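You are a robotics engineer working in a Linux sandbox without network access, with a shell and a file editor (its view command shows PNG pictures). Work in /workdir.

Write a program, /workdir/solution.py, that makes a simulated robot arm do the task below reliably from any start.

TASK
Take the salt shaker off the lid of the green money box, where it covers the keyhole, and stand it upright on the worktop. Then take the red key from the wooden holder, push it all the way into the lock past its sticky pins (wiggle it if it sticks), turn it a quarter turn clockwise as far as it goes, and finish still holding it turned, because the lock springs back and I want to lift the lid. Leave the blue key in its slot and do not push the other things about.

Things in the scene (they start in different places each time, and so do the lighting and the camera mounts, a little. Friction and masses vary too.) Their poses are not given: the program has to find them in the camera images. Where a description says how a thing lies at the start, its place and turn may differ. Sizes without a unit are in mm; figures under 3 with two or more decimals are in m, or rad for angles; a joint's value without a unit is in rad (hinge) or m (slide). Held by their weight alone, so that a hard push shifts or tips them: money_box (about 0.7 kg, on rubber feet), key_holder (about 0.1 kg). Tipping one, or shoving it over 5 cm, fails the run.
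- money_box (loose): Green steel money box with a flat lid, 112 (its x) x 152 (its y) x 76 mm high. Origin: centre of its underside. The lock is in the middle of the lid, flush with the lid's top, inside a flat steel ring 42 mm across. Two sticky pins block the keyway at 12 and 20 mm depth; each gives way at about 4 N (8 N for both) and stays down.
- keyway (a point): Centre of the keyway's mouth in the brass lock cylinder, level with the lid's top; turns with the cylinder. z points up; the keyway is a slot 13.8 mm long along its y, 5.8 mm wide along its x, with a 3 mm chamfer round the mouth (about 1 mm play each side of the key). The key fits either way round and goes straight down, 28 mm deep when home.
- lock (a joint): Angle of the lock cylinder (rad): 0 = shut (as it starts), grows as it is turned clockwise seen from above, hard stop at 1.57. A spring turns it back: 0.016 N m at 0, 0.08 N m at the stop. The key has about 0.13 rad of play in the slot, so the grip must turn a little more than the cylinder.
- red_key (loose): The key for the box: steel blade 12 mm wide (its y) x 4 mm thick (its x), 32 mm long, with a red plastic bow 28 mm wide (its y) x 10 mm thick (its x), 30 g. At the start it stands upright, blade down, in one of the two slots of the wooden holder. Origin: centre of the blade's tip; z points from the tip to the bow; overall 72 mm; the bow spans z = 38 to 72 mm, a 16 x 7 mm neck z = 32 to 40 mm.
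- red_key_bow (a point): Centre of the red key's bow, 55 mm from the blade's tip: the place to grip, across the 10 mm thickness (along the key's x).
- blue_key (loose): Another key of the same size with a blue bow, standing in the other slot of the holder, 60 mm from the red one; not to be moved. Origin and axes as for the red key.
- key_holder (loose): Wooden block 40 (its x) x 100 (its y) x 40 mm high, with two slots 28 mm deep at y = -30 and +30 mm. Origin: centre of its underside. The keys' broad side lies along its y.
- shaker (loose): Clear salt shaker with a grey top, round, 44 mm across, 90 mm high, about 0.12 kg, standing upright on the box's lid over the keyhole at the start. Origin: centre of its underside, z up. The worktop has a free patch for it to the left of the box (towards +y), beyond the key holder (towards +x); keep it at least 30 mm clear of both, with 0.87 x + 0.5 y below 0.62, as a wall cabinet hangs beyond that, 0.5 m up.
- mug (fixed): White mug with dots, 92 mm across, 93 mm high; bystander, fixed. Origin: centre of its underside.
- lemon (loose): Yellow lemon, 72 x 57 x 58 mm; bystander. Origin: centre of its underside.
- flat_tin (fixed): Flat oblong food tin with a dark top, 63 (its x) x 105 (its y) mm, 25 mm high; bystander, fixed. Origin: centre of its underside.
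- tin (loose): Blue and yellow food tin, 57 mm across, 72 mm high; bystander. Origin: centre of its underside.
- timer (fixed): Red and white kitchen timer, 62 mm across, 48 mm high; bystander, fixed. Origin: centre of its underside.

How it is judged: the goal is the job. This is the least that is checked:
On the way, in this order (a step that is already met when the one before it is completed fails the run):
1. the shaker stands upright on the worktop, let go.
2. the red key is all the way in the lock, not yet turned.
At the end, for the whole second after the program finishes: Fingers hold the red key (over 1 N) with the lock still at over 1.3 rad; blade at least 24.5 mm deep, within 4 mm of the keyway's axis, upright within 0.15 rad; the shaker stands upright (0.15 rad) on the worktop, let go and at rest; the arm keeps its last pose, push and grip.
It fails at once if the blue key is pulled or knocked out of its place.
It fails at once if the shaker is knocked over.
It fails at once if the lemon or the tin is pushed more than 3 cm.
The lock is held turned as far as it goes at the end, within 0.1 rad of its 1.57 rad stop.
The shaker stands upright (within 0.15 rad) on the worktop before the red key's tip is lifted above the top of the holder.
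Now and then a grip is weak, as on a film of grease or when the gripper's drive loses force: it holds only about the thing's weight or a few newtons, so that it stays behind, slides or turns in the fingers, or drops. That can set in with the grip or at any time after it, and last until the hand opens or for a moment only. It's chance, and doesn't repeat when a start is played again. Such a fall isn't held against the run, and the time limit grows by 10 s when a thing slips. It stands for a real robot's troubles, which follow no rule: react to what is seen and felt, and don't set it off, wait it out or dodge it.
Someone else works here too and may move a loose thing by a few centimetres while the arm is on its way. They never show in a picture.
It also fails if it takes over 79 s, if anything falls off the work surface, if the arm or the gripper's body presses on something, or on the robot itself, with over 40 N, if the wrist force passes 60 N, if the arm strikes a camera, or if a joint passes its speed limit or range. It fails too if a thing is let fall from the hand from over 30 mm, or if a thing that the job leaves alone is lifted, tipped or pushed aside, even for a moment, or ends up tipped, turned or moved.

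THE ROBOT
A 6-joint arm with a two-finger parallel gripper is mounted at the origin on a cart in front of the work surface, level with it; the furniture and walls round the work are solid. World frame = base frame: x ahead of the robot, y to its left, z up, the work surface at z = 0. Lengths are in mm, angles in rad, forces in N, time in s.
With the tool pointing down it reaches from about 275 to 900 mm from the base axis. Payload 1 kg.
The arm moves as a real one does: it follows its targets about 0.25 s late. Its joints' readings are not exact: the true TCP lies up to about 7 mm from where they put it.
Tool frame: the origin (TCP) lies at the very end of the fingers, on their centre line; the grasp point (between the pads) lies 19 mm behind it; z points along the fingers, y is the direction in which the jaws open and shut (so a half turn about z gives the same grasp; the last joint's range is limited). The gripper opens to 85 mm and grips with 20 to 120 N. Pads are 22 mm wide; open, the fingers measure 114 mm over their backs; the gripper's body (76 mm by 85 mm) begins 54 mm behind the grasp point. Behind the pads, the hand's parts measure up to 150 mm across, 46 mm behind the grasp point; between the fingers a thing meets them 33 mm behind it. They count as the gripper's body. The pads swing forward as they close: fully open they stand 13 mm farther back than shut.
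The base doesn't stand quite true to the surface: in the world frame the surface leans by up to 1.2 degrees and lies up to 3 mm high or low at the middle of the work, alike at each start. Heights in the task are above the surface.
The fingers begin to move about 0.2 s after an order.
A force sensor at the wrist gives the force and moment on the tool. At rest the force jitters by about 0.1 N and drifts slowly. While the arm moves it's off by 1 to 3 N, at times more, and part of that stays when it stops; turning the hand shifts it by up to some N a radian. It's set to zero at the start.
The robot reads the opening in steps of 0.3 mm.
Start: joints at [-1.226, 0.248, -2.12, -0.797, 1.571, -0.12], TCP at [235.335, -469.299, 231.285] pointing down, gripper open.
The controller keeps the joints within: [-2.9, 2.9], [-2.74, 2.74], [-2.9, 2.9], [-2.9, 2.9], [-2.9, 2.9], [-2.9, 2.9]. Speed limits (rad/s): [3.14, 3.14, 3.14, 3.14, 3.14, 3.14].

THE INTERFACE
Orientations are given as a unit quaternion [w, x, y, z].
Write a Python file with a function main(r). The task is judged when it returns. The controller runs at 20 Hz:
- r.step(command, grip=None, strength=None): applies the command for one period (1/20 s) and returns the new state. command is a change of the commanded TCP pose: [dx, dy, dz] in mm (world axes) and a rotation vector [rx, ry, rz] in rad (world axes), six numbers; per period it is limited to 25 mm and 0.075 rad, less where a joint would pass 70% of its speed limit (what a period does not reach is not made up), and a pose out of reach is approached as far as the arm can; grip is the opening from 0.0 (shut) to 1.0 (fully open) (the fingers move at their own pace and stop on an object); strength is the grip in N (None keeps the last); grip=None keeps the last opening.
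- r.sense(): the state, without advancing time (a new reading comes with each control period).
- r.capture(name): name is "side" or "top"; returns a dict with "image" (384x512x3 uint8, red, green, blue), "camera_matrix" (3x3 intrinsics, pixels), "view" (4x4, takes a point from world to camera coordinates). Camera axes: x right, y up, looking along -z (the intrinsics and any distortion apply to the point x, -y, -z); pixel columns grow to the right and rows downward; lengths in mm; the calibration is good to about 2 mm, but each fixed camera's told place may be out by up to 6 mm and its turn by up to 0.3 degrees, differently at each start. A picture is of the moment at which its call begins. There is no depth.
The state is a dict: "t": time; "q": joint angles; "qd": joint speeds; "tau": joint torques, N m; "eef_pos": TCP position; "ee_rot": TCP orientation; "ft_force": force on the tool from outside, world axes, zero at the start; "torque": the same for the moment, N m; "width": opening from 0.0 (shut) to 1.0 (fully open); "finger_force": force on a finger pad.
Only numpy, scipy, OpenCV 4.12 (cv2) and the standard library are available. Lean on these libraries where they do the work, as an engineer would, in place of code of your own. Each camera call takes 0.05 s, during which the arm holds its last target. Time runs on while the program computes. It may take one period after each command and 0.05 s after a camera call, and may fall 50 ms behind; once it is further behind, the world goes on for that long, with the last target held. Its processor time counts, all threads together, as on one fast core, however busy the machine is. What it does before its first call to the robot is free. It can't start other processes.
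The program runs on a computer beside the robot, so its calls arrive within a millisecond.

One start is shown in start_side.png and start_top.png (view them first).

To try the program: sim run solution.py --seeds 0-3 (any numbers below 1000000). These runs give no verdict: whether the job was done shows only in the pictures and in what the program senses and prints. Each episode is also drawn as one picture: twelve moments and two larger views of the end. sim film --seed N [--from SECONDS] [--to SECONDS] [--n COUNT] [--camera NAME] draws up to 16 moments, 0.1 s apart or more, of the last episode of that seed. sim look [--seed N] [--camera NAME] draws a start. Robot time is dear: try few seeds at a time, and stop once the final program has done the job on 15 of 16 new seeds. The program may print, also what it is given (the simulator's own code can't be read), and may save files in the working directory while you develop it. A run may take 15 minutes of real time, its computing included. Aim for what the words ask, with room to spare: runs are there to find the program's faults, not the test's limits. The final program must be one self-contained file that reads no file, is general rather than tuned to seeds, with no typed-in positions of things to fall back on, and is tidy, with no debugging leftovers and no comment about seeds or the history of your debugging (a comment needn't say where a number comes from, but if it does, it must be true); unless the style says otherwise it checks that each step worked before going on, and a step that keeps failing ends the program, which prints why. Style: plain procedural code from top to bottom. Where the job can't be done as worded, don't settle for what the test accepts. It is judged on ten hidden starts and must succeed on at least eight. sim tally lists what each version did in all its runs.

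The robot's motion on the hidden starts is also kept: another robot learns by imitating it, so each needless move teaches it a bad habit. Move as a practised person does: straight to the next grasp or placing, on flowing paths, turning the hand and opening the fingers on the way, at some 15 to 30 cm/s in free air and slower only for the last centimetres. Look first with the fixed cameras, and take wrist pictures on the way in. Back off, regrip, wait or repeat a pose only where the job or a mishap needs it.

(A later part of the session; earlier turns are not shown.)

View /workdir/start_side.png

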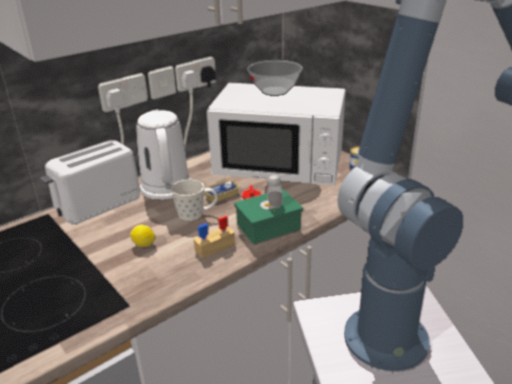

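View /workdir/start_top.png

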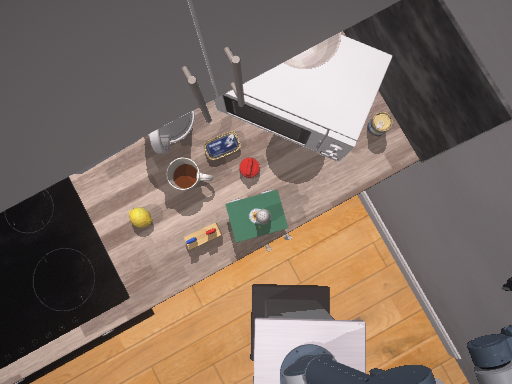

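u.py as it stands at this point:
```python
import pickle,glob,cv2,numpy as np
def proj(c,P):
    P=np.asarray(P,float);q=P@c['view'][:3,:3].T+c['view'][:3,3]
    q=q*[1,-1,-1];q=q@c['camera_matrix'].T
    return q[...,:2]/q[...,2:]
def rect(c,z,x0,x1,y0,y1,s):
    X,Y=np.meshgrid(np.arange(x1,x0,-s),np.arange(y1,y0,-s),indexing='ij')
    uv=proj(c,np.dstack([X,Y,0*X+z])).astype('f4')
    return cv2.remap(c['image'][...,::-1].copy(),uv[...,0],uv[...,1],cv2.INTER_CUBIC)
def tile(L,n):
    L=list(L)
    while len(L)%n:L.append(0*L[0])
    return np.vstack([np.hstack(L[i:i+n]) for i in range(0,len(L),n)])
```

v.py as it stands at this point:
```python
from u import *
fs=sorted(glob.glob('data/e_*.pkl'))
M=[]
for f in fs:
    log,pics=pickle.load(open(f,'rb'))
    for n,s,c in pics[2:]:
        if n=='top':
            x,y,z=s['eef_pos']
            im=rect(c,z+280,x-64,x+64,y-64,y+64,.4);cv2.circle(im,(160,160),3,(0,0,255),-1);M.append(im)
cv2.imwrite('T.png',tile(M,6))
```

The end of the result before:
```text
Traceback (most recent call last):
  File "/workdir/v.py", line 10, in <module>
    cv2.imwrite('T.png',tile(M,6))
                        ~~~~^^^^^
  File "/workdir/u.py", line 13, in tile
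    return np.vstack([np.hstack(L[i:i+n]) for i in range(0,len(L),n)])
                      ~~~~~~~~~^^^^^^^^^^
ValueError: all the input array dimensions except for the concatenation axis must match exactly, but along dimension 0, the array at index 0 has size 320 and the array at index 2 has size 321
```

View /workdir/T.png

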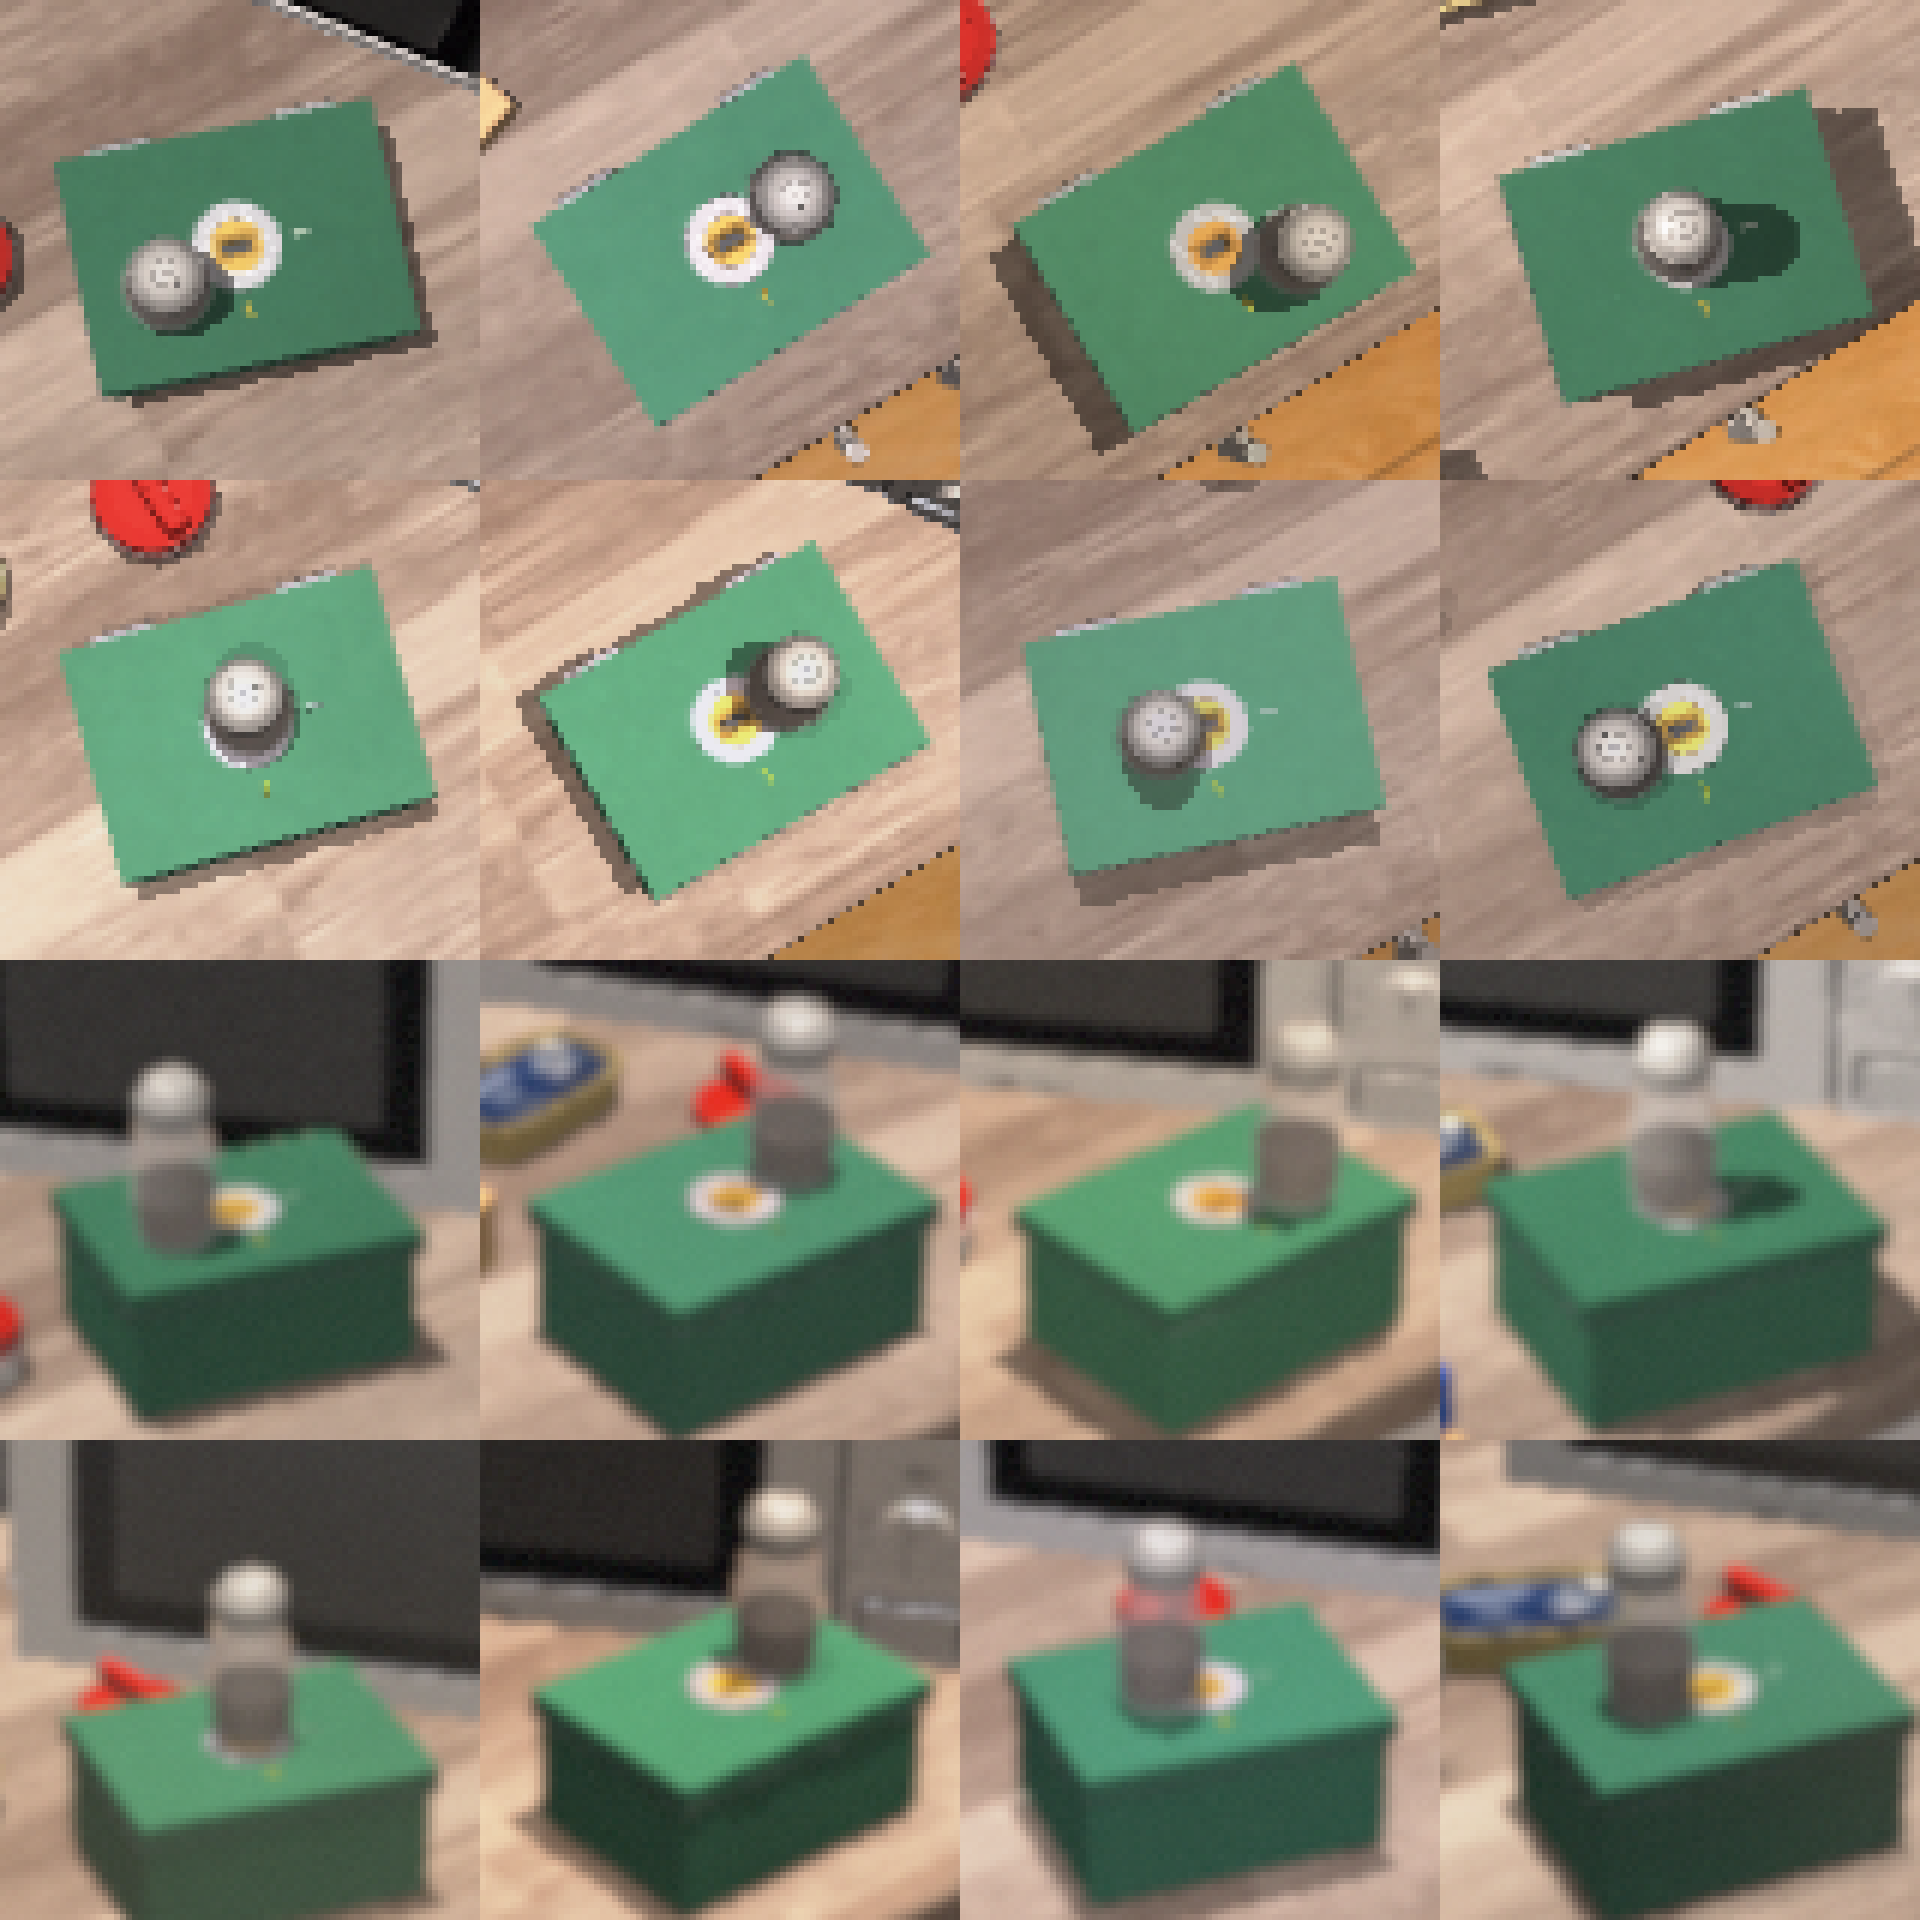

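```bash
cd /workdir; sed -i 's/x-64,x+64,y-64,y+64/x-63.9,x+64,y-63.9,y+64/' v.py; python3 v.py
```

View /workdir/T.png

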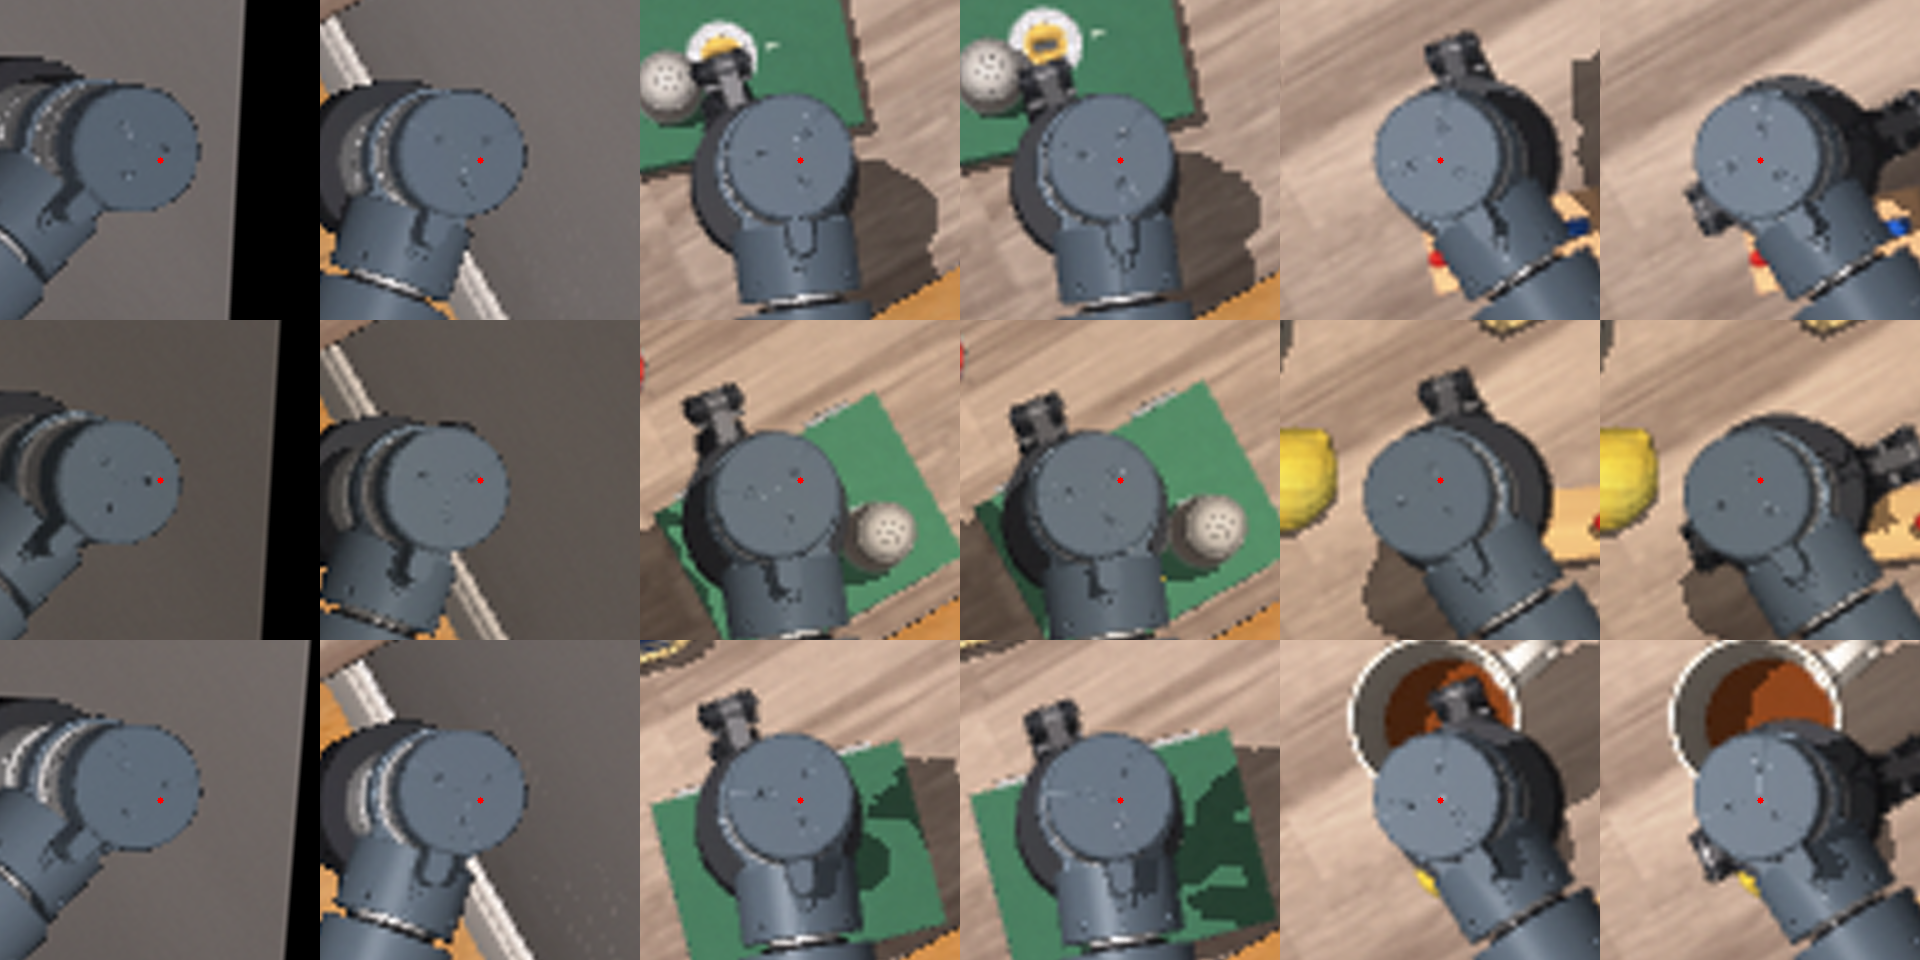

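```bash
cd /workdir; cat > vis.py <<'E'
import cv2
import numpy as np
from scipy.optimize import least_squares

LID_HEIGHT, BOX_SIZE, RING_RADIUS = 76.0, (112.0, 152.0), 21.0
HOLDER_SIZE, KEY_SPACING = (40.0, 100.0), 60.0
BOW_HEIGHT = 67.0
SHAKER_RADIUS, SHAKER_HEIGHT = 22.0, 90.0
WRIST_CAP_HEIGHT, WRIST_CAP_RADIUS = 265.0, 25.0


def unit(angle):
    return np.array([np.cos(angle), np.sin(angle)])


def plane_to_pixels(pic, z):
    """Homography from (x, y) on the level plane at height z to the picture."""
    m = pic["camera_matrix"] @ np.diag([1.0, -1.0, -1.0]) @ pic["view"][:3]
    return np.column_stack([m[:, 0], m[:, 1], m[:, 2] * z + m[:, 3]])


def camera_position(pic):
    return -pic["view"][:3, :3].T @ pic["view"][:3, 3]


def plan_view(pic, centre, z, half, cell=1.0):
    """The picture laid onto the plane at height z: rows run along x, columns along y."""
    n = 2 * round(half / cell) + 1
    corner = np.asarray(centre) - cell * (n // 2)
    grid = np.array([[0, cell, corner[0]], [cell, 0, corner[1]], [0, 0, 1]])
    view = cv2.warpPerspective(pic["image"].astype(np.float32), plane_to_pixels(pic, z) @ grid, (n, n),
                               flags=cv2.INTER_LINEAR | cv2.WARP_INVERSE_MAP)
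    return view, corner


def colour_share(view, channel):
    """By how much one colour channel beats the other two, whatever the brightness."""
    own, a, b = (view[..., (channel + i) % 3] for i in range(3))
    return (own - np.maximum(a, b)) / (own + 15.0)


def ramp(value, low, high):
    return np.clip((value - low) / (high - low), 0.0, 1.0).astype(np.float32)


def offsets(half):
    return np.mgrid[-half:half + 1, -half:half + 1].astype(np.float32)


def mean_over(image, mask):
    return cv2.filter2D(image, -1, mask.astype(np.float32) / mask.sum(), borderType=cv2.BORDER_REPLICATE)


def peak(score):
    return np.array(np.unravel_index(score.argmax(), score.shape), float), score.max()


def fit_circle(inside, centre, radius):
    """Centre of the disc that `inside` (0 to 1) shows, and the share of its rim that agrees."""
    rays = unit(np.linspace(0, 2 * np.pi, 60, endpoint=False)).T
    reach = radius + np.arange(-5, 5.1, 0.25)
    at = (centre + rays[:, None] * reach[:, None]).astype(np.float32)
    out = cv2.remap(inside, at[..., 1], at[..., 0], cv2.INTER_LINEAR) < 0.5
    usable = out.any(axis=1) & ~out[:, 0]
    if usable.sum() < 20:
        return centre, 0.0
    rim = centre + rays[usable] * reach[out.argmax(axis=1)][usable, None]
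    fit = least_squares(lambda p: np.linalg.norm(rim - p[:2], axis=1) - p[2], [*centre, radius],
                        loss="cauchy", f_scale=0.7, max_nfev=15)
    fit_circle.r=fit.x[2]
    return fit.x[:2], np.sum(np.abs(fit.fun) < 1.5) / len(rays)


def find_wrist_cap(top, tcp):
    """Where the top camera sees the round cap that sits on the tool's axis."""
    view, corner = plan_view(top, tcp[:2], tcp[2] + WRIST_CAP_HEIGHT, 50)
    colour = np.median(view[40:61, 40:61].reshape(-1, 3), axis=0)
    alike = ramp(np.linalg.norm(view - colour, axis=2) / np.linalg.norm(colour), 0.24, 0.0)
    distance = np.hypot(*offsets(30)) - WRIST_CAP_RADIUS
    score = mean_over(alike, (distance > -6) & (distance < -1)) - mean_over(alike, (distance > 0) & (distance < 3))
    centre, agreed = fit_circle(alike, peak(score)[0], WRIST_CAP_RADIUS)
    return corner + centre,agreed,fit_circle.r


def find_box(top, near, half):
    """Centre and turn of the green lid, or None if too little of it shows."""
    view, corner = plan_view(top, near, LID_HEIGHT, half, 2.0)
    green = cv2.morphologyEx(np.uint8(colour_share(view, 1) > 0.08), cv2.MORPH_OPEN, np.ones((4, 4)))
    count, labels, stats, centres = cv2.connectedComponentsWithStats(green)
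    if count < 2:
        return None
    main = 1 + stats[1:, cv2.CC_STAT_AREA].argmax()
    pieces = 1 + np.flatnonzero(np.linalg.norm(centres[1:] - centres[main], axis=1) < 75)
    points = corner + 2.0 * np.argwhere(np.isin(labels, pieces))
    centre, size, degrees = cv2.minAreaRect(points.astype(np.float32))
    turn = np.radians(degrees + (90 if size[0] > size[1] else 0))
    return np.array(centre), (turn + np.pi / 2) % np.pi - np.pi / 2, np.sort(size)


def find_lock(pic, near):
    """Centre of the steel ring in the green lid."""
    view, corner = plan_view(pic, near, LID_HEIGHT, 90)
    excess = view[..., 1] - view[..., 0]
    share = colour_share(view, 1)
    green = ramp(share, 0.03, 0.12)
    distance = np.hypot(*offsets(36)) - RING_RADIUS
    score = mean_over(green, (distance > 4) & (distance < 14)) - mean_over(green, distance < -2)
    start, quality = peak(score)
    lid = np.median(excess[green > 0.9])
    centre, agreed = fit_circle(ramp(excess, lid, 0), start, RING_RADIUS)
    return corner + centre, quality, agreed, fit_circle.r


def find_shaker_from_above(top, near, base, half):
    view, corner = plan_view(top, near, base + 80, half)
    light = np.log(view.min(axis=2) + 20)
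    x, y = offsets(24)
    distance, bearing = np.hypot(x, y), np.arctan2(y, x)
    steps = []
    for k in range(8):
        sector = np.cos(bearing - k * np.pi / 4) > 0.9
        steps.append(cv2.filter2D(light, -1, np.float32(
            (a := sector & (distance < 13) & (distance > 5)) / a.sum() - (b := sector & (distance > 16) & (distance < 20)) / b.sum())))
    score = np.mean(np.minimum(steps, 0.6), axis=0) + np.min(steps, axis=0) * 0.5
    tint = (view.max(axis=2) - view.min(axis=2)) / (view.max(axis=2) + 15)
    score -= mean_over(ramp(tint, 0.15, 0.4), distance < 14) * 2
    at, quality = peak(score)
    return corner + at, quality


def find_shaker_from_side(side, near):
    view, corner = plan_view(side, near, LID_HEIGHT, 110)
    green = ramp(colour_share(view, 1), 0.03, 0.12)
    lid = np.median(view[..., 1][green > 0.9])
    away = near - camera_position(side)[:2]
    away /= np.linalg.norm(away)
    x, y = offsets(60)
    along = x * away[0] + y * away[1]
    distance = np.hypot(along - np.clip(along, 0, 35), y * away[0] - x * away[1]) - SHAKER_RADIUS
    inside, around = distance < -2, (distance > 1) & (distance < 8) & (along < 15)
    light = view.max(axis=2)
    tint = (light - view.min(axis=2)) / (light + 15)
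    salt = (1 - green) * ramp(tint,0.3,0.2)*ramp(light, 190, 150)*ramp(light,35,55)
    score = mean_over(salt, inside) - mean_over(salt, around) + 0.5*mean_over(green, around)
    at, quality = peak(score)
    return corner + at, quality


def bow_blobs(view, corner, channel, level):
    share = colour_share(view, channel)
    count, labels, stats, centres = cv2.connectedComponentsWithStats(np.uint8(share > level))
    return [(corner + centres[i, ::-1], stats[i, cv2.CC_STAT_AREA]) for i in range(1, count) if stats[i,4]>60]


def find_keys(pic, near, half, z=BOW_HEIGHT):
    view, corner = plan_view(pic, near, z, half)
    return bow_blobs(view, corner, 0, 0.45), bow_blobs(view, corner, 2, 0.3)
E
cat > v.py <<'E'
from u import *
from vis import *
import time
np.set_printoptions(precision=2,suppress=True,linewidth=200)
for f in sorted(glob.glob('data/e_*.pkl')):
    log,pics=pickle.load(open(f,'rb'))
    for n,s,c in pics[2:]:
        if n=='top':
            t=time.time();p,a,r=find_wrist_cap(c,s['eef_pos']);print(s['eef_pos'],p-s['eef_pos'][:2],a,r,time.time()-t, find_box(c,[500,150],300))
M=[]
for f in sorted(glob.glob('data/c_*.pkl')):
    s,d,d2=pickle.load(open(f,'rb'))
    t=time.time()
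    b=find_box(d['top'],[500,200],400);print('box',b)
    sh=find_shaker_from_above(d['top'],b[0],76,90);ss=find_shaker_from_side(d['side'],b[0]);print(' shaker',sh,ss,ss[0]-sh[0])
    l,l2=find_lock(d['top'],b[0]),find_lock(d['side'],b[0]);print(' lock',l,l2,l2[0]-l[0])
    print(' keys',find_keys(d['top'],[450,300],250));print('     ',find_keys(d['side'],[450,300],250),time.time()-t)
    v,c=plan_view(d['top'],b[0],156,80,1/3);v=v.astype('u1')[...,::-1].copy();cv2.circle(v,tuple(((sh[0]-c)*3)[::-1].astype(int)),48,(0,0,255));M.append(v)
    v,c=plan_view(d['side'],b[0],76,80,1/3);v=v.astype('u1')[...,::-1].copy();cv2.circle(v,tuple(((ss[0]-c)*3)[::-1].astype(int)),66,(0,0,255));M.append(v)
cv2.imwrite('T.png',tile(M,4))
E
python3 v.py | sed 's/np.float[0-9]*//g;s/np.int32//g;s/array//g' | sed -E 's/([0-9]\.[0-9]{3})[0-9]+/\1/g'
```

View /workdir/T.png

```text
[ 351.3  -254.61  234.9 ] [3.28 2.04] 0.95 24.874 0.010 (([573.81, 142.52]), (0.203), ([115.75, 154.01]))
[421.41 -84.64 235.02] [3.12 2.8 ] 0.9 24.601 0.004 (([573.88, 142.57]), (0.201), ([115.74, 154.09]))
[471.51 125.5  234.95] [3.01 3.58] 0.966 24.341 0.004 (([573.98, 142.5 ]), (0.205), ([115.52, 153.86]))
[471.55 125.73 199.02] [2.92 3.5 ] 0.916 24.323 0.004 (([574.15, 142.56]), (0.207), ([115.47, 153.89]))
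[401.63 325.35 153.98] [1.84 4.36] 1.0 24.664 0.004 (([573.98, 142.5 ]), (0.205), ([115.52, 153.86]))
[401.5  325.72 153.92] [2.16 4.12] 1.0 24.399 0.004 (([573.95, 142.58]), (0.204), ([115.49, 154.05]))
[ 351.29 -254.61  234.9 ] [-1.63  9.18] 1.0 24.257 0.006 (([480.42,  96.24]), (0.507), ([113.25, 153.07]))
[421.41 -84.64 235.03] [-3.09  8.79] 0.966 24.111 0.004 (([480.55,  96.2 ]), (0.504), ([113.27, 153.03]))
[471.51 125.5  234.95] [-4.03  8.26] 1.0 24.339 0.004 (([480.52,  96.07]), (0.507), ([113.25, 152.69]))
[471.55 125.73 199.03] [-4.29  8.38] 0.933 24.336 0.004 (([480.57,  95.98]), (0.507), ([113.25, 152.49]))
[401.63 325.35 153.98] [-5.51  8.36] 0.966 24.609 0.004 (([480.38,  96.32]), (0.507), ([113.25, 153.27]))
[401.5  325.72 153.92] [-5.36  8.2 ] 0.983 24.481 0.003 (([480.38,  96.32]), (0.507), ([113.25, 153.27]))
[ 351.29 -254.61  234.9 ] [4.89 2.23] 0.983 24.871 0.004 (([480.71, 106.35]), (0.251), ([113.56, 153.63]))
[421.41 -84.64 235.03] [4.16 3.08] 0.983 24.680 0.003 (([480.61, 106.35]), (0.249), ([113.59, 153.67]))
[471.51 125.5  234.95] [3.71 4.19] 0.85 24.717 0.003 (([480.67, 106.4 ]), (0.252), ([113.19, 153.49]))
[471.55 125.73 199.03] [3.55 4.15] 0.9 24.727 0.003 (([480.57, 106.41]), (0.252), ([113.38, 153.43]))
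[401.62 325.35 153.98] [1.68 4.72] 0.983 24.385 0.003 (([480.69, 106.37]), (0.249), ([113.43, 153.67]))
[401.5  325.72 153.92] [1.7  4.63] 1.0 24.266 0.003 (([480.69, 106.37]), (0.249), ([113.43, 153.67]))
box (([573.8 , 142.55]), (0.203), ([115.75, 154.06]))
 shaker (([548.8 , 177.55]), (0.692)) (([543.8 , 175.55]), (1.245)) [-5. -2.]
 lock (([572.93, 141.46]), (0.819), (0.766), (21.643)) (([556.1 , 150.53]), (0.634), (0.5), (26.640)) [-16.82   9.07]
 keys ([(([352.42, 369.35]), (283)), (([448.19, 534.06]), (1478)), (([568.82, 275.59]), (2615))], [(([365.6 , 310.24]), (208)), (([540.18, 374.54]), (787)), (([540.26, 415.74]), (238))])
      ([(([335.92, 370.62]), (1138)), (([494.15, 285.74]), (2907))], [(([348.39, 312.42]), (960)), (([455.49, 388.1 ]), (183)), (([456.22, 421.89]), (74))]) 0.056
box (([455.84, 180.52]), (0.551), ([113.73, 153.82]))
 shaker (([469.84, 149.52]), (0.800)) (([486.84, 153.52]), (1.176)) [17.  4.]
 lock (([454.01, 178.56]), (0.808), (0.816), (21.897)) (([461.62, 180.66]), (0.867), (0.716), (23.388)) [7.61 2.1 ]
 keys ([(([483.64, 468.71]), (2985)), (([521.85, 311.79]), (317)), (([609.56, 149.07]), (2599))], [(([477.32, 352.41]), (252)), (([627.03, 278.54]), (250)), (([654.84, 247.81]), (789))])
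      ([(([532.44, 313.47]), (1029)), (([574.12, 169.68]), (1284))], [(([485.83, 355.08]), (741)), (([590.16, 264.41]), (171))]) 0.054
box (([480.59,  96.19]), (0.504), ([113.28, 153.01]))
 shaker (([475.59,  54.19]), (0.734)) (([488.59,  44.19]), (1.184)) [ 13. -10.]
 lock (([478.74,  50.45]), (0.864), (0.533), (21.430)) (([483.24,  80.66]), (0.846), (0.75), (23.291)) [ 4.5  30.22]
 keys ([(([382.22, 282.67]), (276)), (([498.09, 508.45]), (2969)), (([578.86, 222.95]), (2616))], [(([377.58, 342.12]), (198)), (([514.86, 351.52]), (207)), (([536.46, 316.16]), (678))])
      ([(([383.78, 270.66]), (1167)), (([528.59, 219.71]), (3080))], [(([382.18, 330.37]), (1065)), (([473.9, 318.5]), (121))]) 0.056
box (([480.71, 106.35]), (0.251), ([113.56, 153.63]))
 shaker (([481.71, 112.35]), (0.840)) (([485.71, 110.35]), (1.397)) [ 4. -2.]
 lock (([481.88, 106.13]), (0.994), (0.75), (23.768)) (([486.79, 108.24]), (0.788), (0.483), (24.574)) [4.91 2.12]
 keys ([(([334.57, 298.13]), (256)), (([451.48, 370.02]), (2061)), (([578.47, 352.52]), (2623))], [(([357.65, 242.71]), (197)), (([616.58, 251.93]), (239)), (([624.91, 211.2 ]), (752))])
      ([(([339.22, 304.47]), (1179)), (([554.95, 363.78]), (1029))], [(([361.4 , 248.01]), (979)), (([565.28, 232.98]), (206))]) 0.057
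box (([551.24, 191.06]), (0.244), ([114.48, 151.83]))
 shaker (([554.24, 189.06]), (0.853)) (([553.24, 188.06]), (1.399)) [-1. -1.]
 lock (([552.63, 188.46]), (0.982), (0.666), (23.390)) (([550.81, 188.47]), (0.808), (0.65), (22.153)) [-1.82  0.01]
 keys ([(([384.05, 314.19]), (254)), (([448.87, 536.26]), (1801)), (([662.63, 231.1 ]), (2576))], [(([369.94, 372.26]), (209)), (([565.71, 349.63]), (255)), (([604.43, 334.7 ]), (795))])
      ([(([383.61, 311.88]), (1012)), (([627.49, 242.64]), (1009))], [(([372.3 , 370.08]), (646))]) 0.059
box (([522.38,  73.04]), (0.497), ([113.25, 154.53]))
 shaker (([532.38,  45.04]), (0.824)) (([554.38,  43.04]), (1.076)) [22. -2.]
 lock (([539.6 ,  41.11]), (0.791), (0.5), (22.303)) (([527.97,  69.81]), (0.827), (0.616), (22.588)) [-11.63  28.7 ]
 keys ([(([454.8 , 352.03]), (301)), (([510.95, 443.25]), (3257)), (([626.83, 234.9 ]), (2608))], [(([410.57, 392.92]), (261)), (([510.26, 285.09]), (222)), (([523.74, 245.87]), (755))])
      ([(([460.93, 352.75]), (996)), (([580.8, 244.2]), (3076))], [(([415.73, 393.81]), (759)), (([465.42, 262.28]), (186))]) 0.056
box (([493.76, 175.85]), (0.237), ([113.62, 153.08]))
 shaker (([481.76, 191.85]), (0.650)) (([499.76, 192.85]), (1.208)) [18.  1.]
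 lock (([491.02, 177.42]), (0.774), (0.283), (21.759)) (([506.4 , 178.88]), (0.623), (0.483), (26.062)) [15.38  1.46]
 keys ([(([373.91, 435.73]), (240)), (([644.41, 164.94]), (2537))], [(([379.88, 375.67]), (191)), (([510.98, 382.63]), (155)), (([543.33, 363.81]), (437))])
      ([(([384.73, 438.75]), (1215)), (([602.79, 156.13]), (478))], [(([392.45, 378.43]), (1212)), (([458.88, 388.28]), (122)), (([488.04, 371.61]), (335))]) 0.052
box (([450.59, 211.72]), (0.337), ([113.22, 152.89]))
 shaker (([436.59, 237.72]), (0.873)) (([444.59, 240.72]), (1.231)) [8. 3.]
 lock (([448.51, 209.98]), (0.786), (0.766), (21.702)) (([450.38, 216.25]), (0.650), (0.583), (23.972)) [1.88 6.27]
 keys ([(([366.  , 411.98]), (289)), (([521.  , 404.53]), (3279)), (([581.42, 169.65]), (2595))], [(([351.22, 470.2 ]), (237)), (([610.61, 270.9 ]), (857)), (([608.6 , 311.52]), (258))])
      ([(([366.5 , 416.37]), (1276)), (([551.51, 186.87]), (758))], [(([350.77, 474.44]), (1078)), (([543.88, 288.7 ]), (199)), (([540.42, 322.92]), (97))]) 0.051
```

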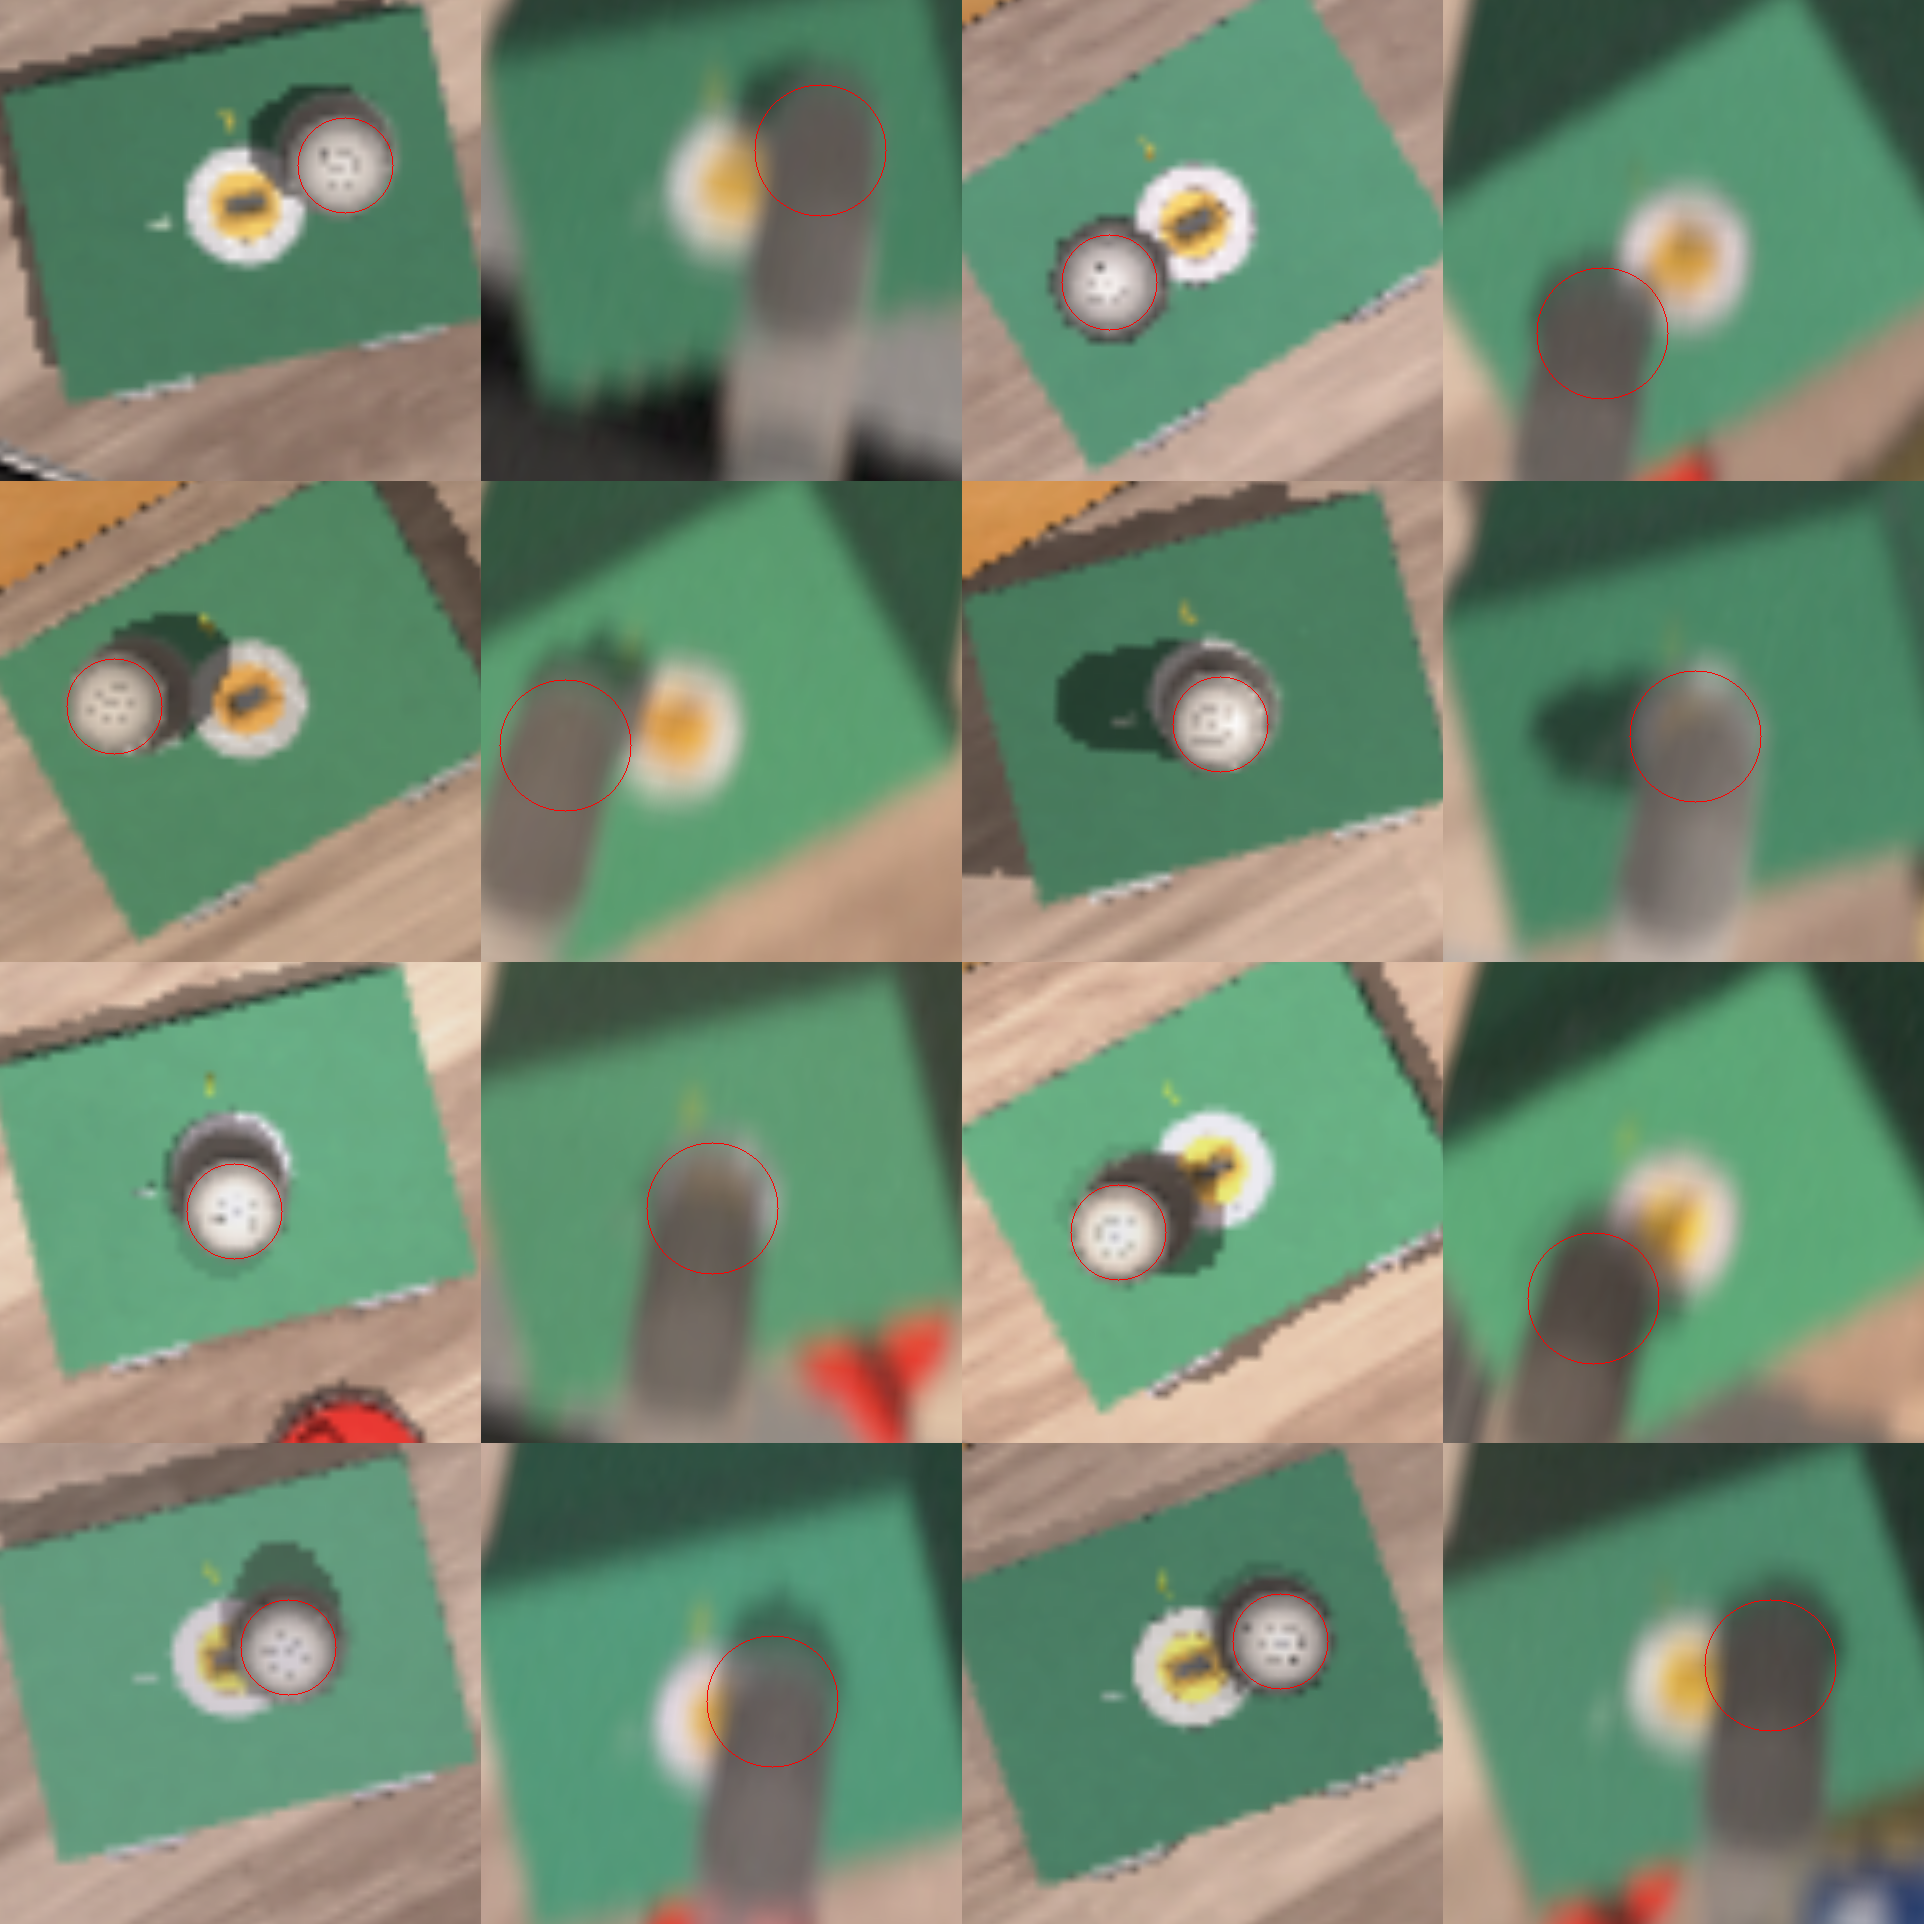

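```bash
cd /workdir; cat >> vis.py <<'E'


def clutter_map(top, centre, half, cell):
    """Cells that do not show bare worktop, told by their tint so that shadows do not count."""
    view, corner = plan_view(top, centre, 0.0, half, cell)
    view = cv2.GaussianBlur(view, (0, 0), 0.8) + 4
    tint = np.log(view[..., [0, 2]] / view[..., 1:2])
    n=len(tint)
    wood = np.median(tint[n//4:-n//4,n//4:-n//4].reshape(-1, 2), axis=0)
    return np.linalg.norm(tint - wood, axis=2), corner,wood
E
cat > v.py <<'E'
from u import *
from vis import *
M=[]
for f in sorted(glob.glob('data/c_*.pkl')):
    s,d,d2=pickle.load(open(f,'rb'))
    m,c,w=clutter_map(d['top'],[450,280],240,2.);print(w)
    v,c=plan_view(d['top'],[450,280],0,240,2.)
    v=v[...,::-1].astype('u1').copy();v[m>.06]=v[m>.06]//2+np.uint8([120,0,0]);v[m>.09]=(255,0,255)
    M.append(cv2.resize(v[::-1,::-1],None,fx=2,fy=2))
cv2.imwrite('T.png',tile(M,4))
E
python3 v.py
```

View /workdir/T.png

```text
[ 0.14997306 -0.10567702]
[ 0.1473513  -0.08747722]
[ 0.17395863 -0.15330544]
[ 0.16079554 -0.11932983]
[ 0.14602198 -0.11610447]
[ 0.17744154 -0.13674715]
[ 0.1448262  -0.08698161]
[ 0.14495018 -0.10232277]
```

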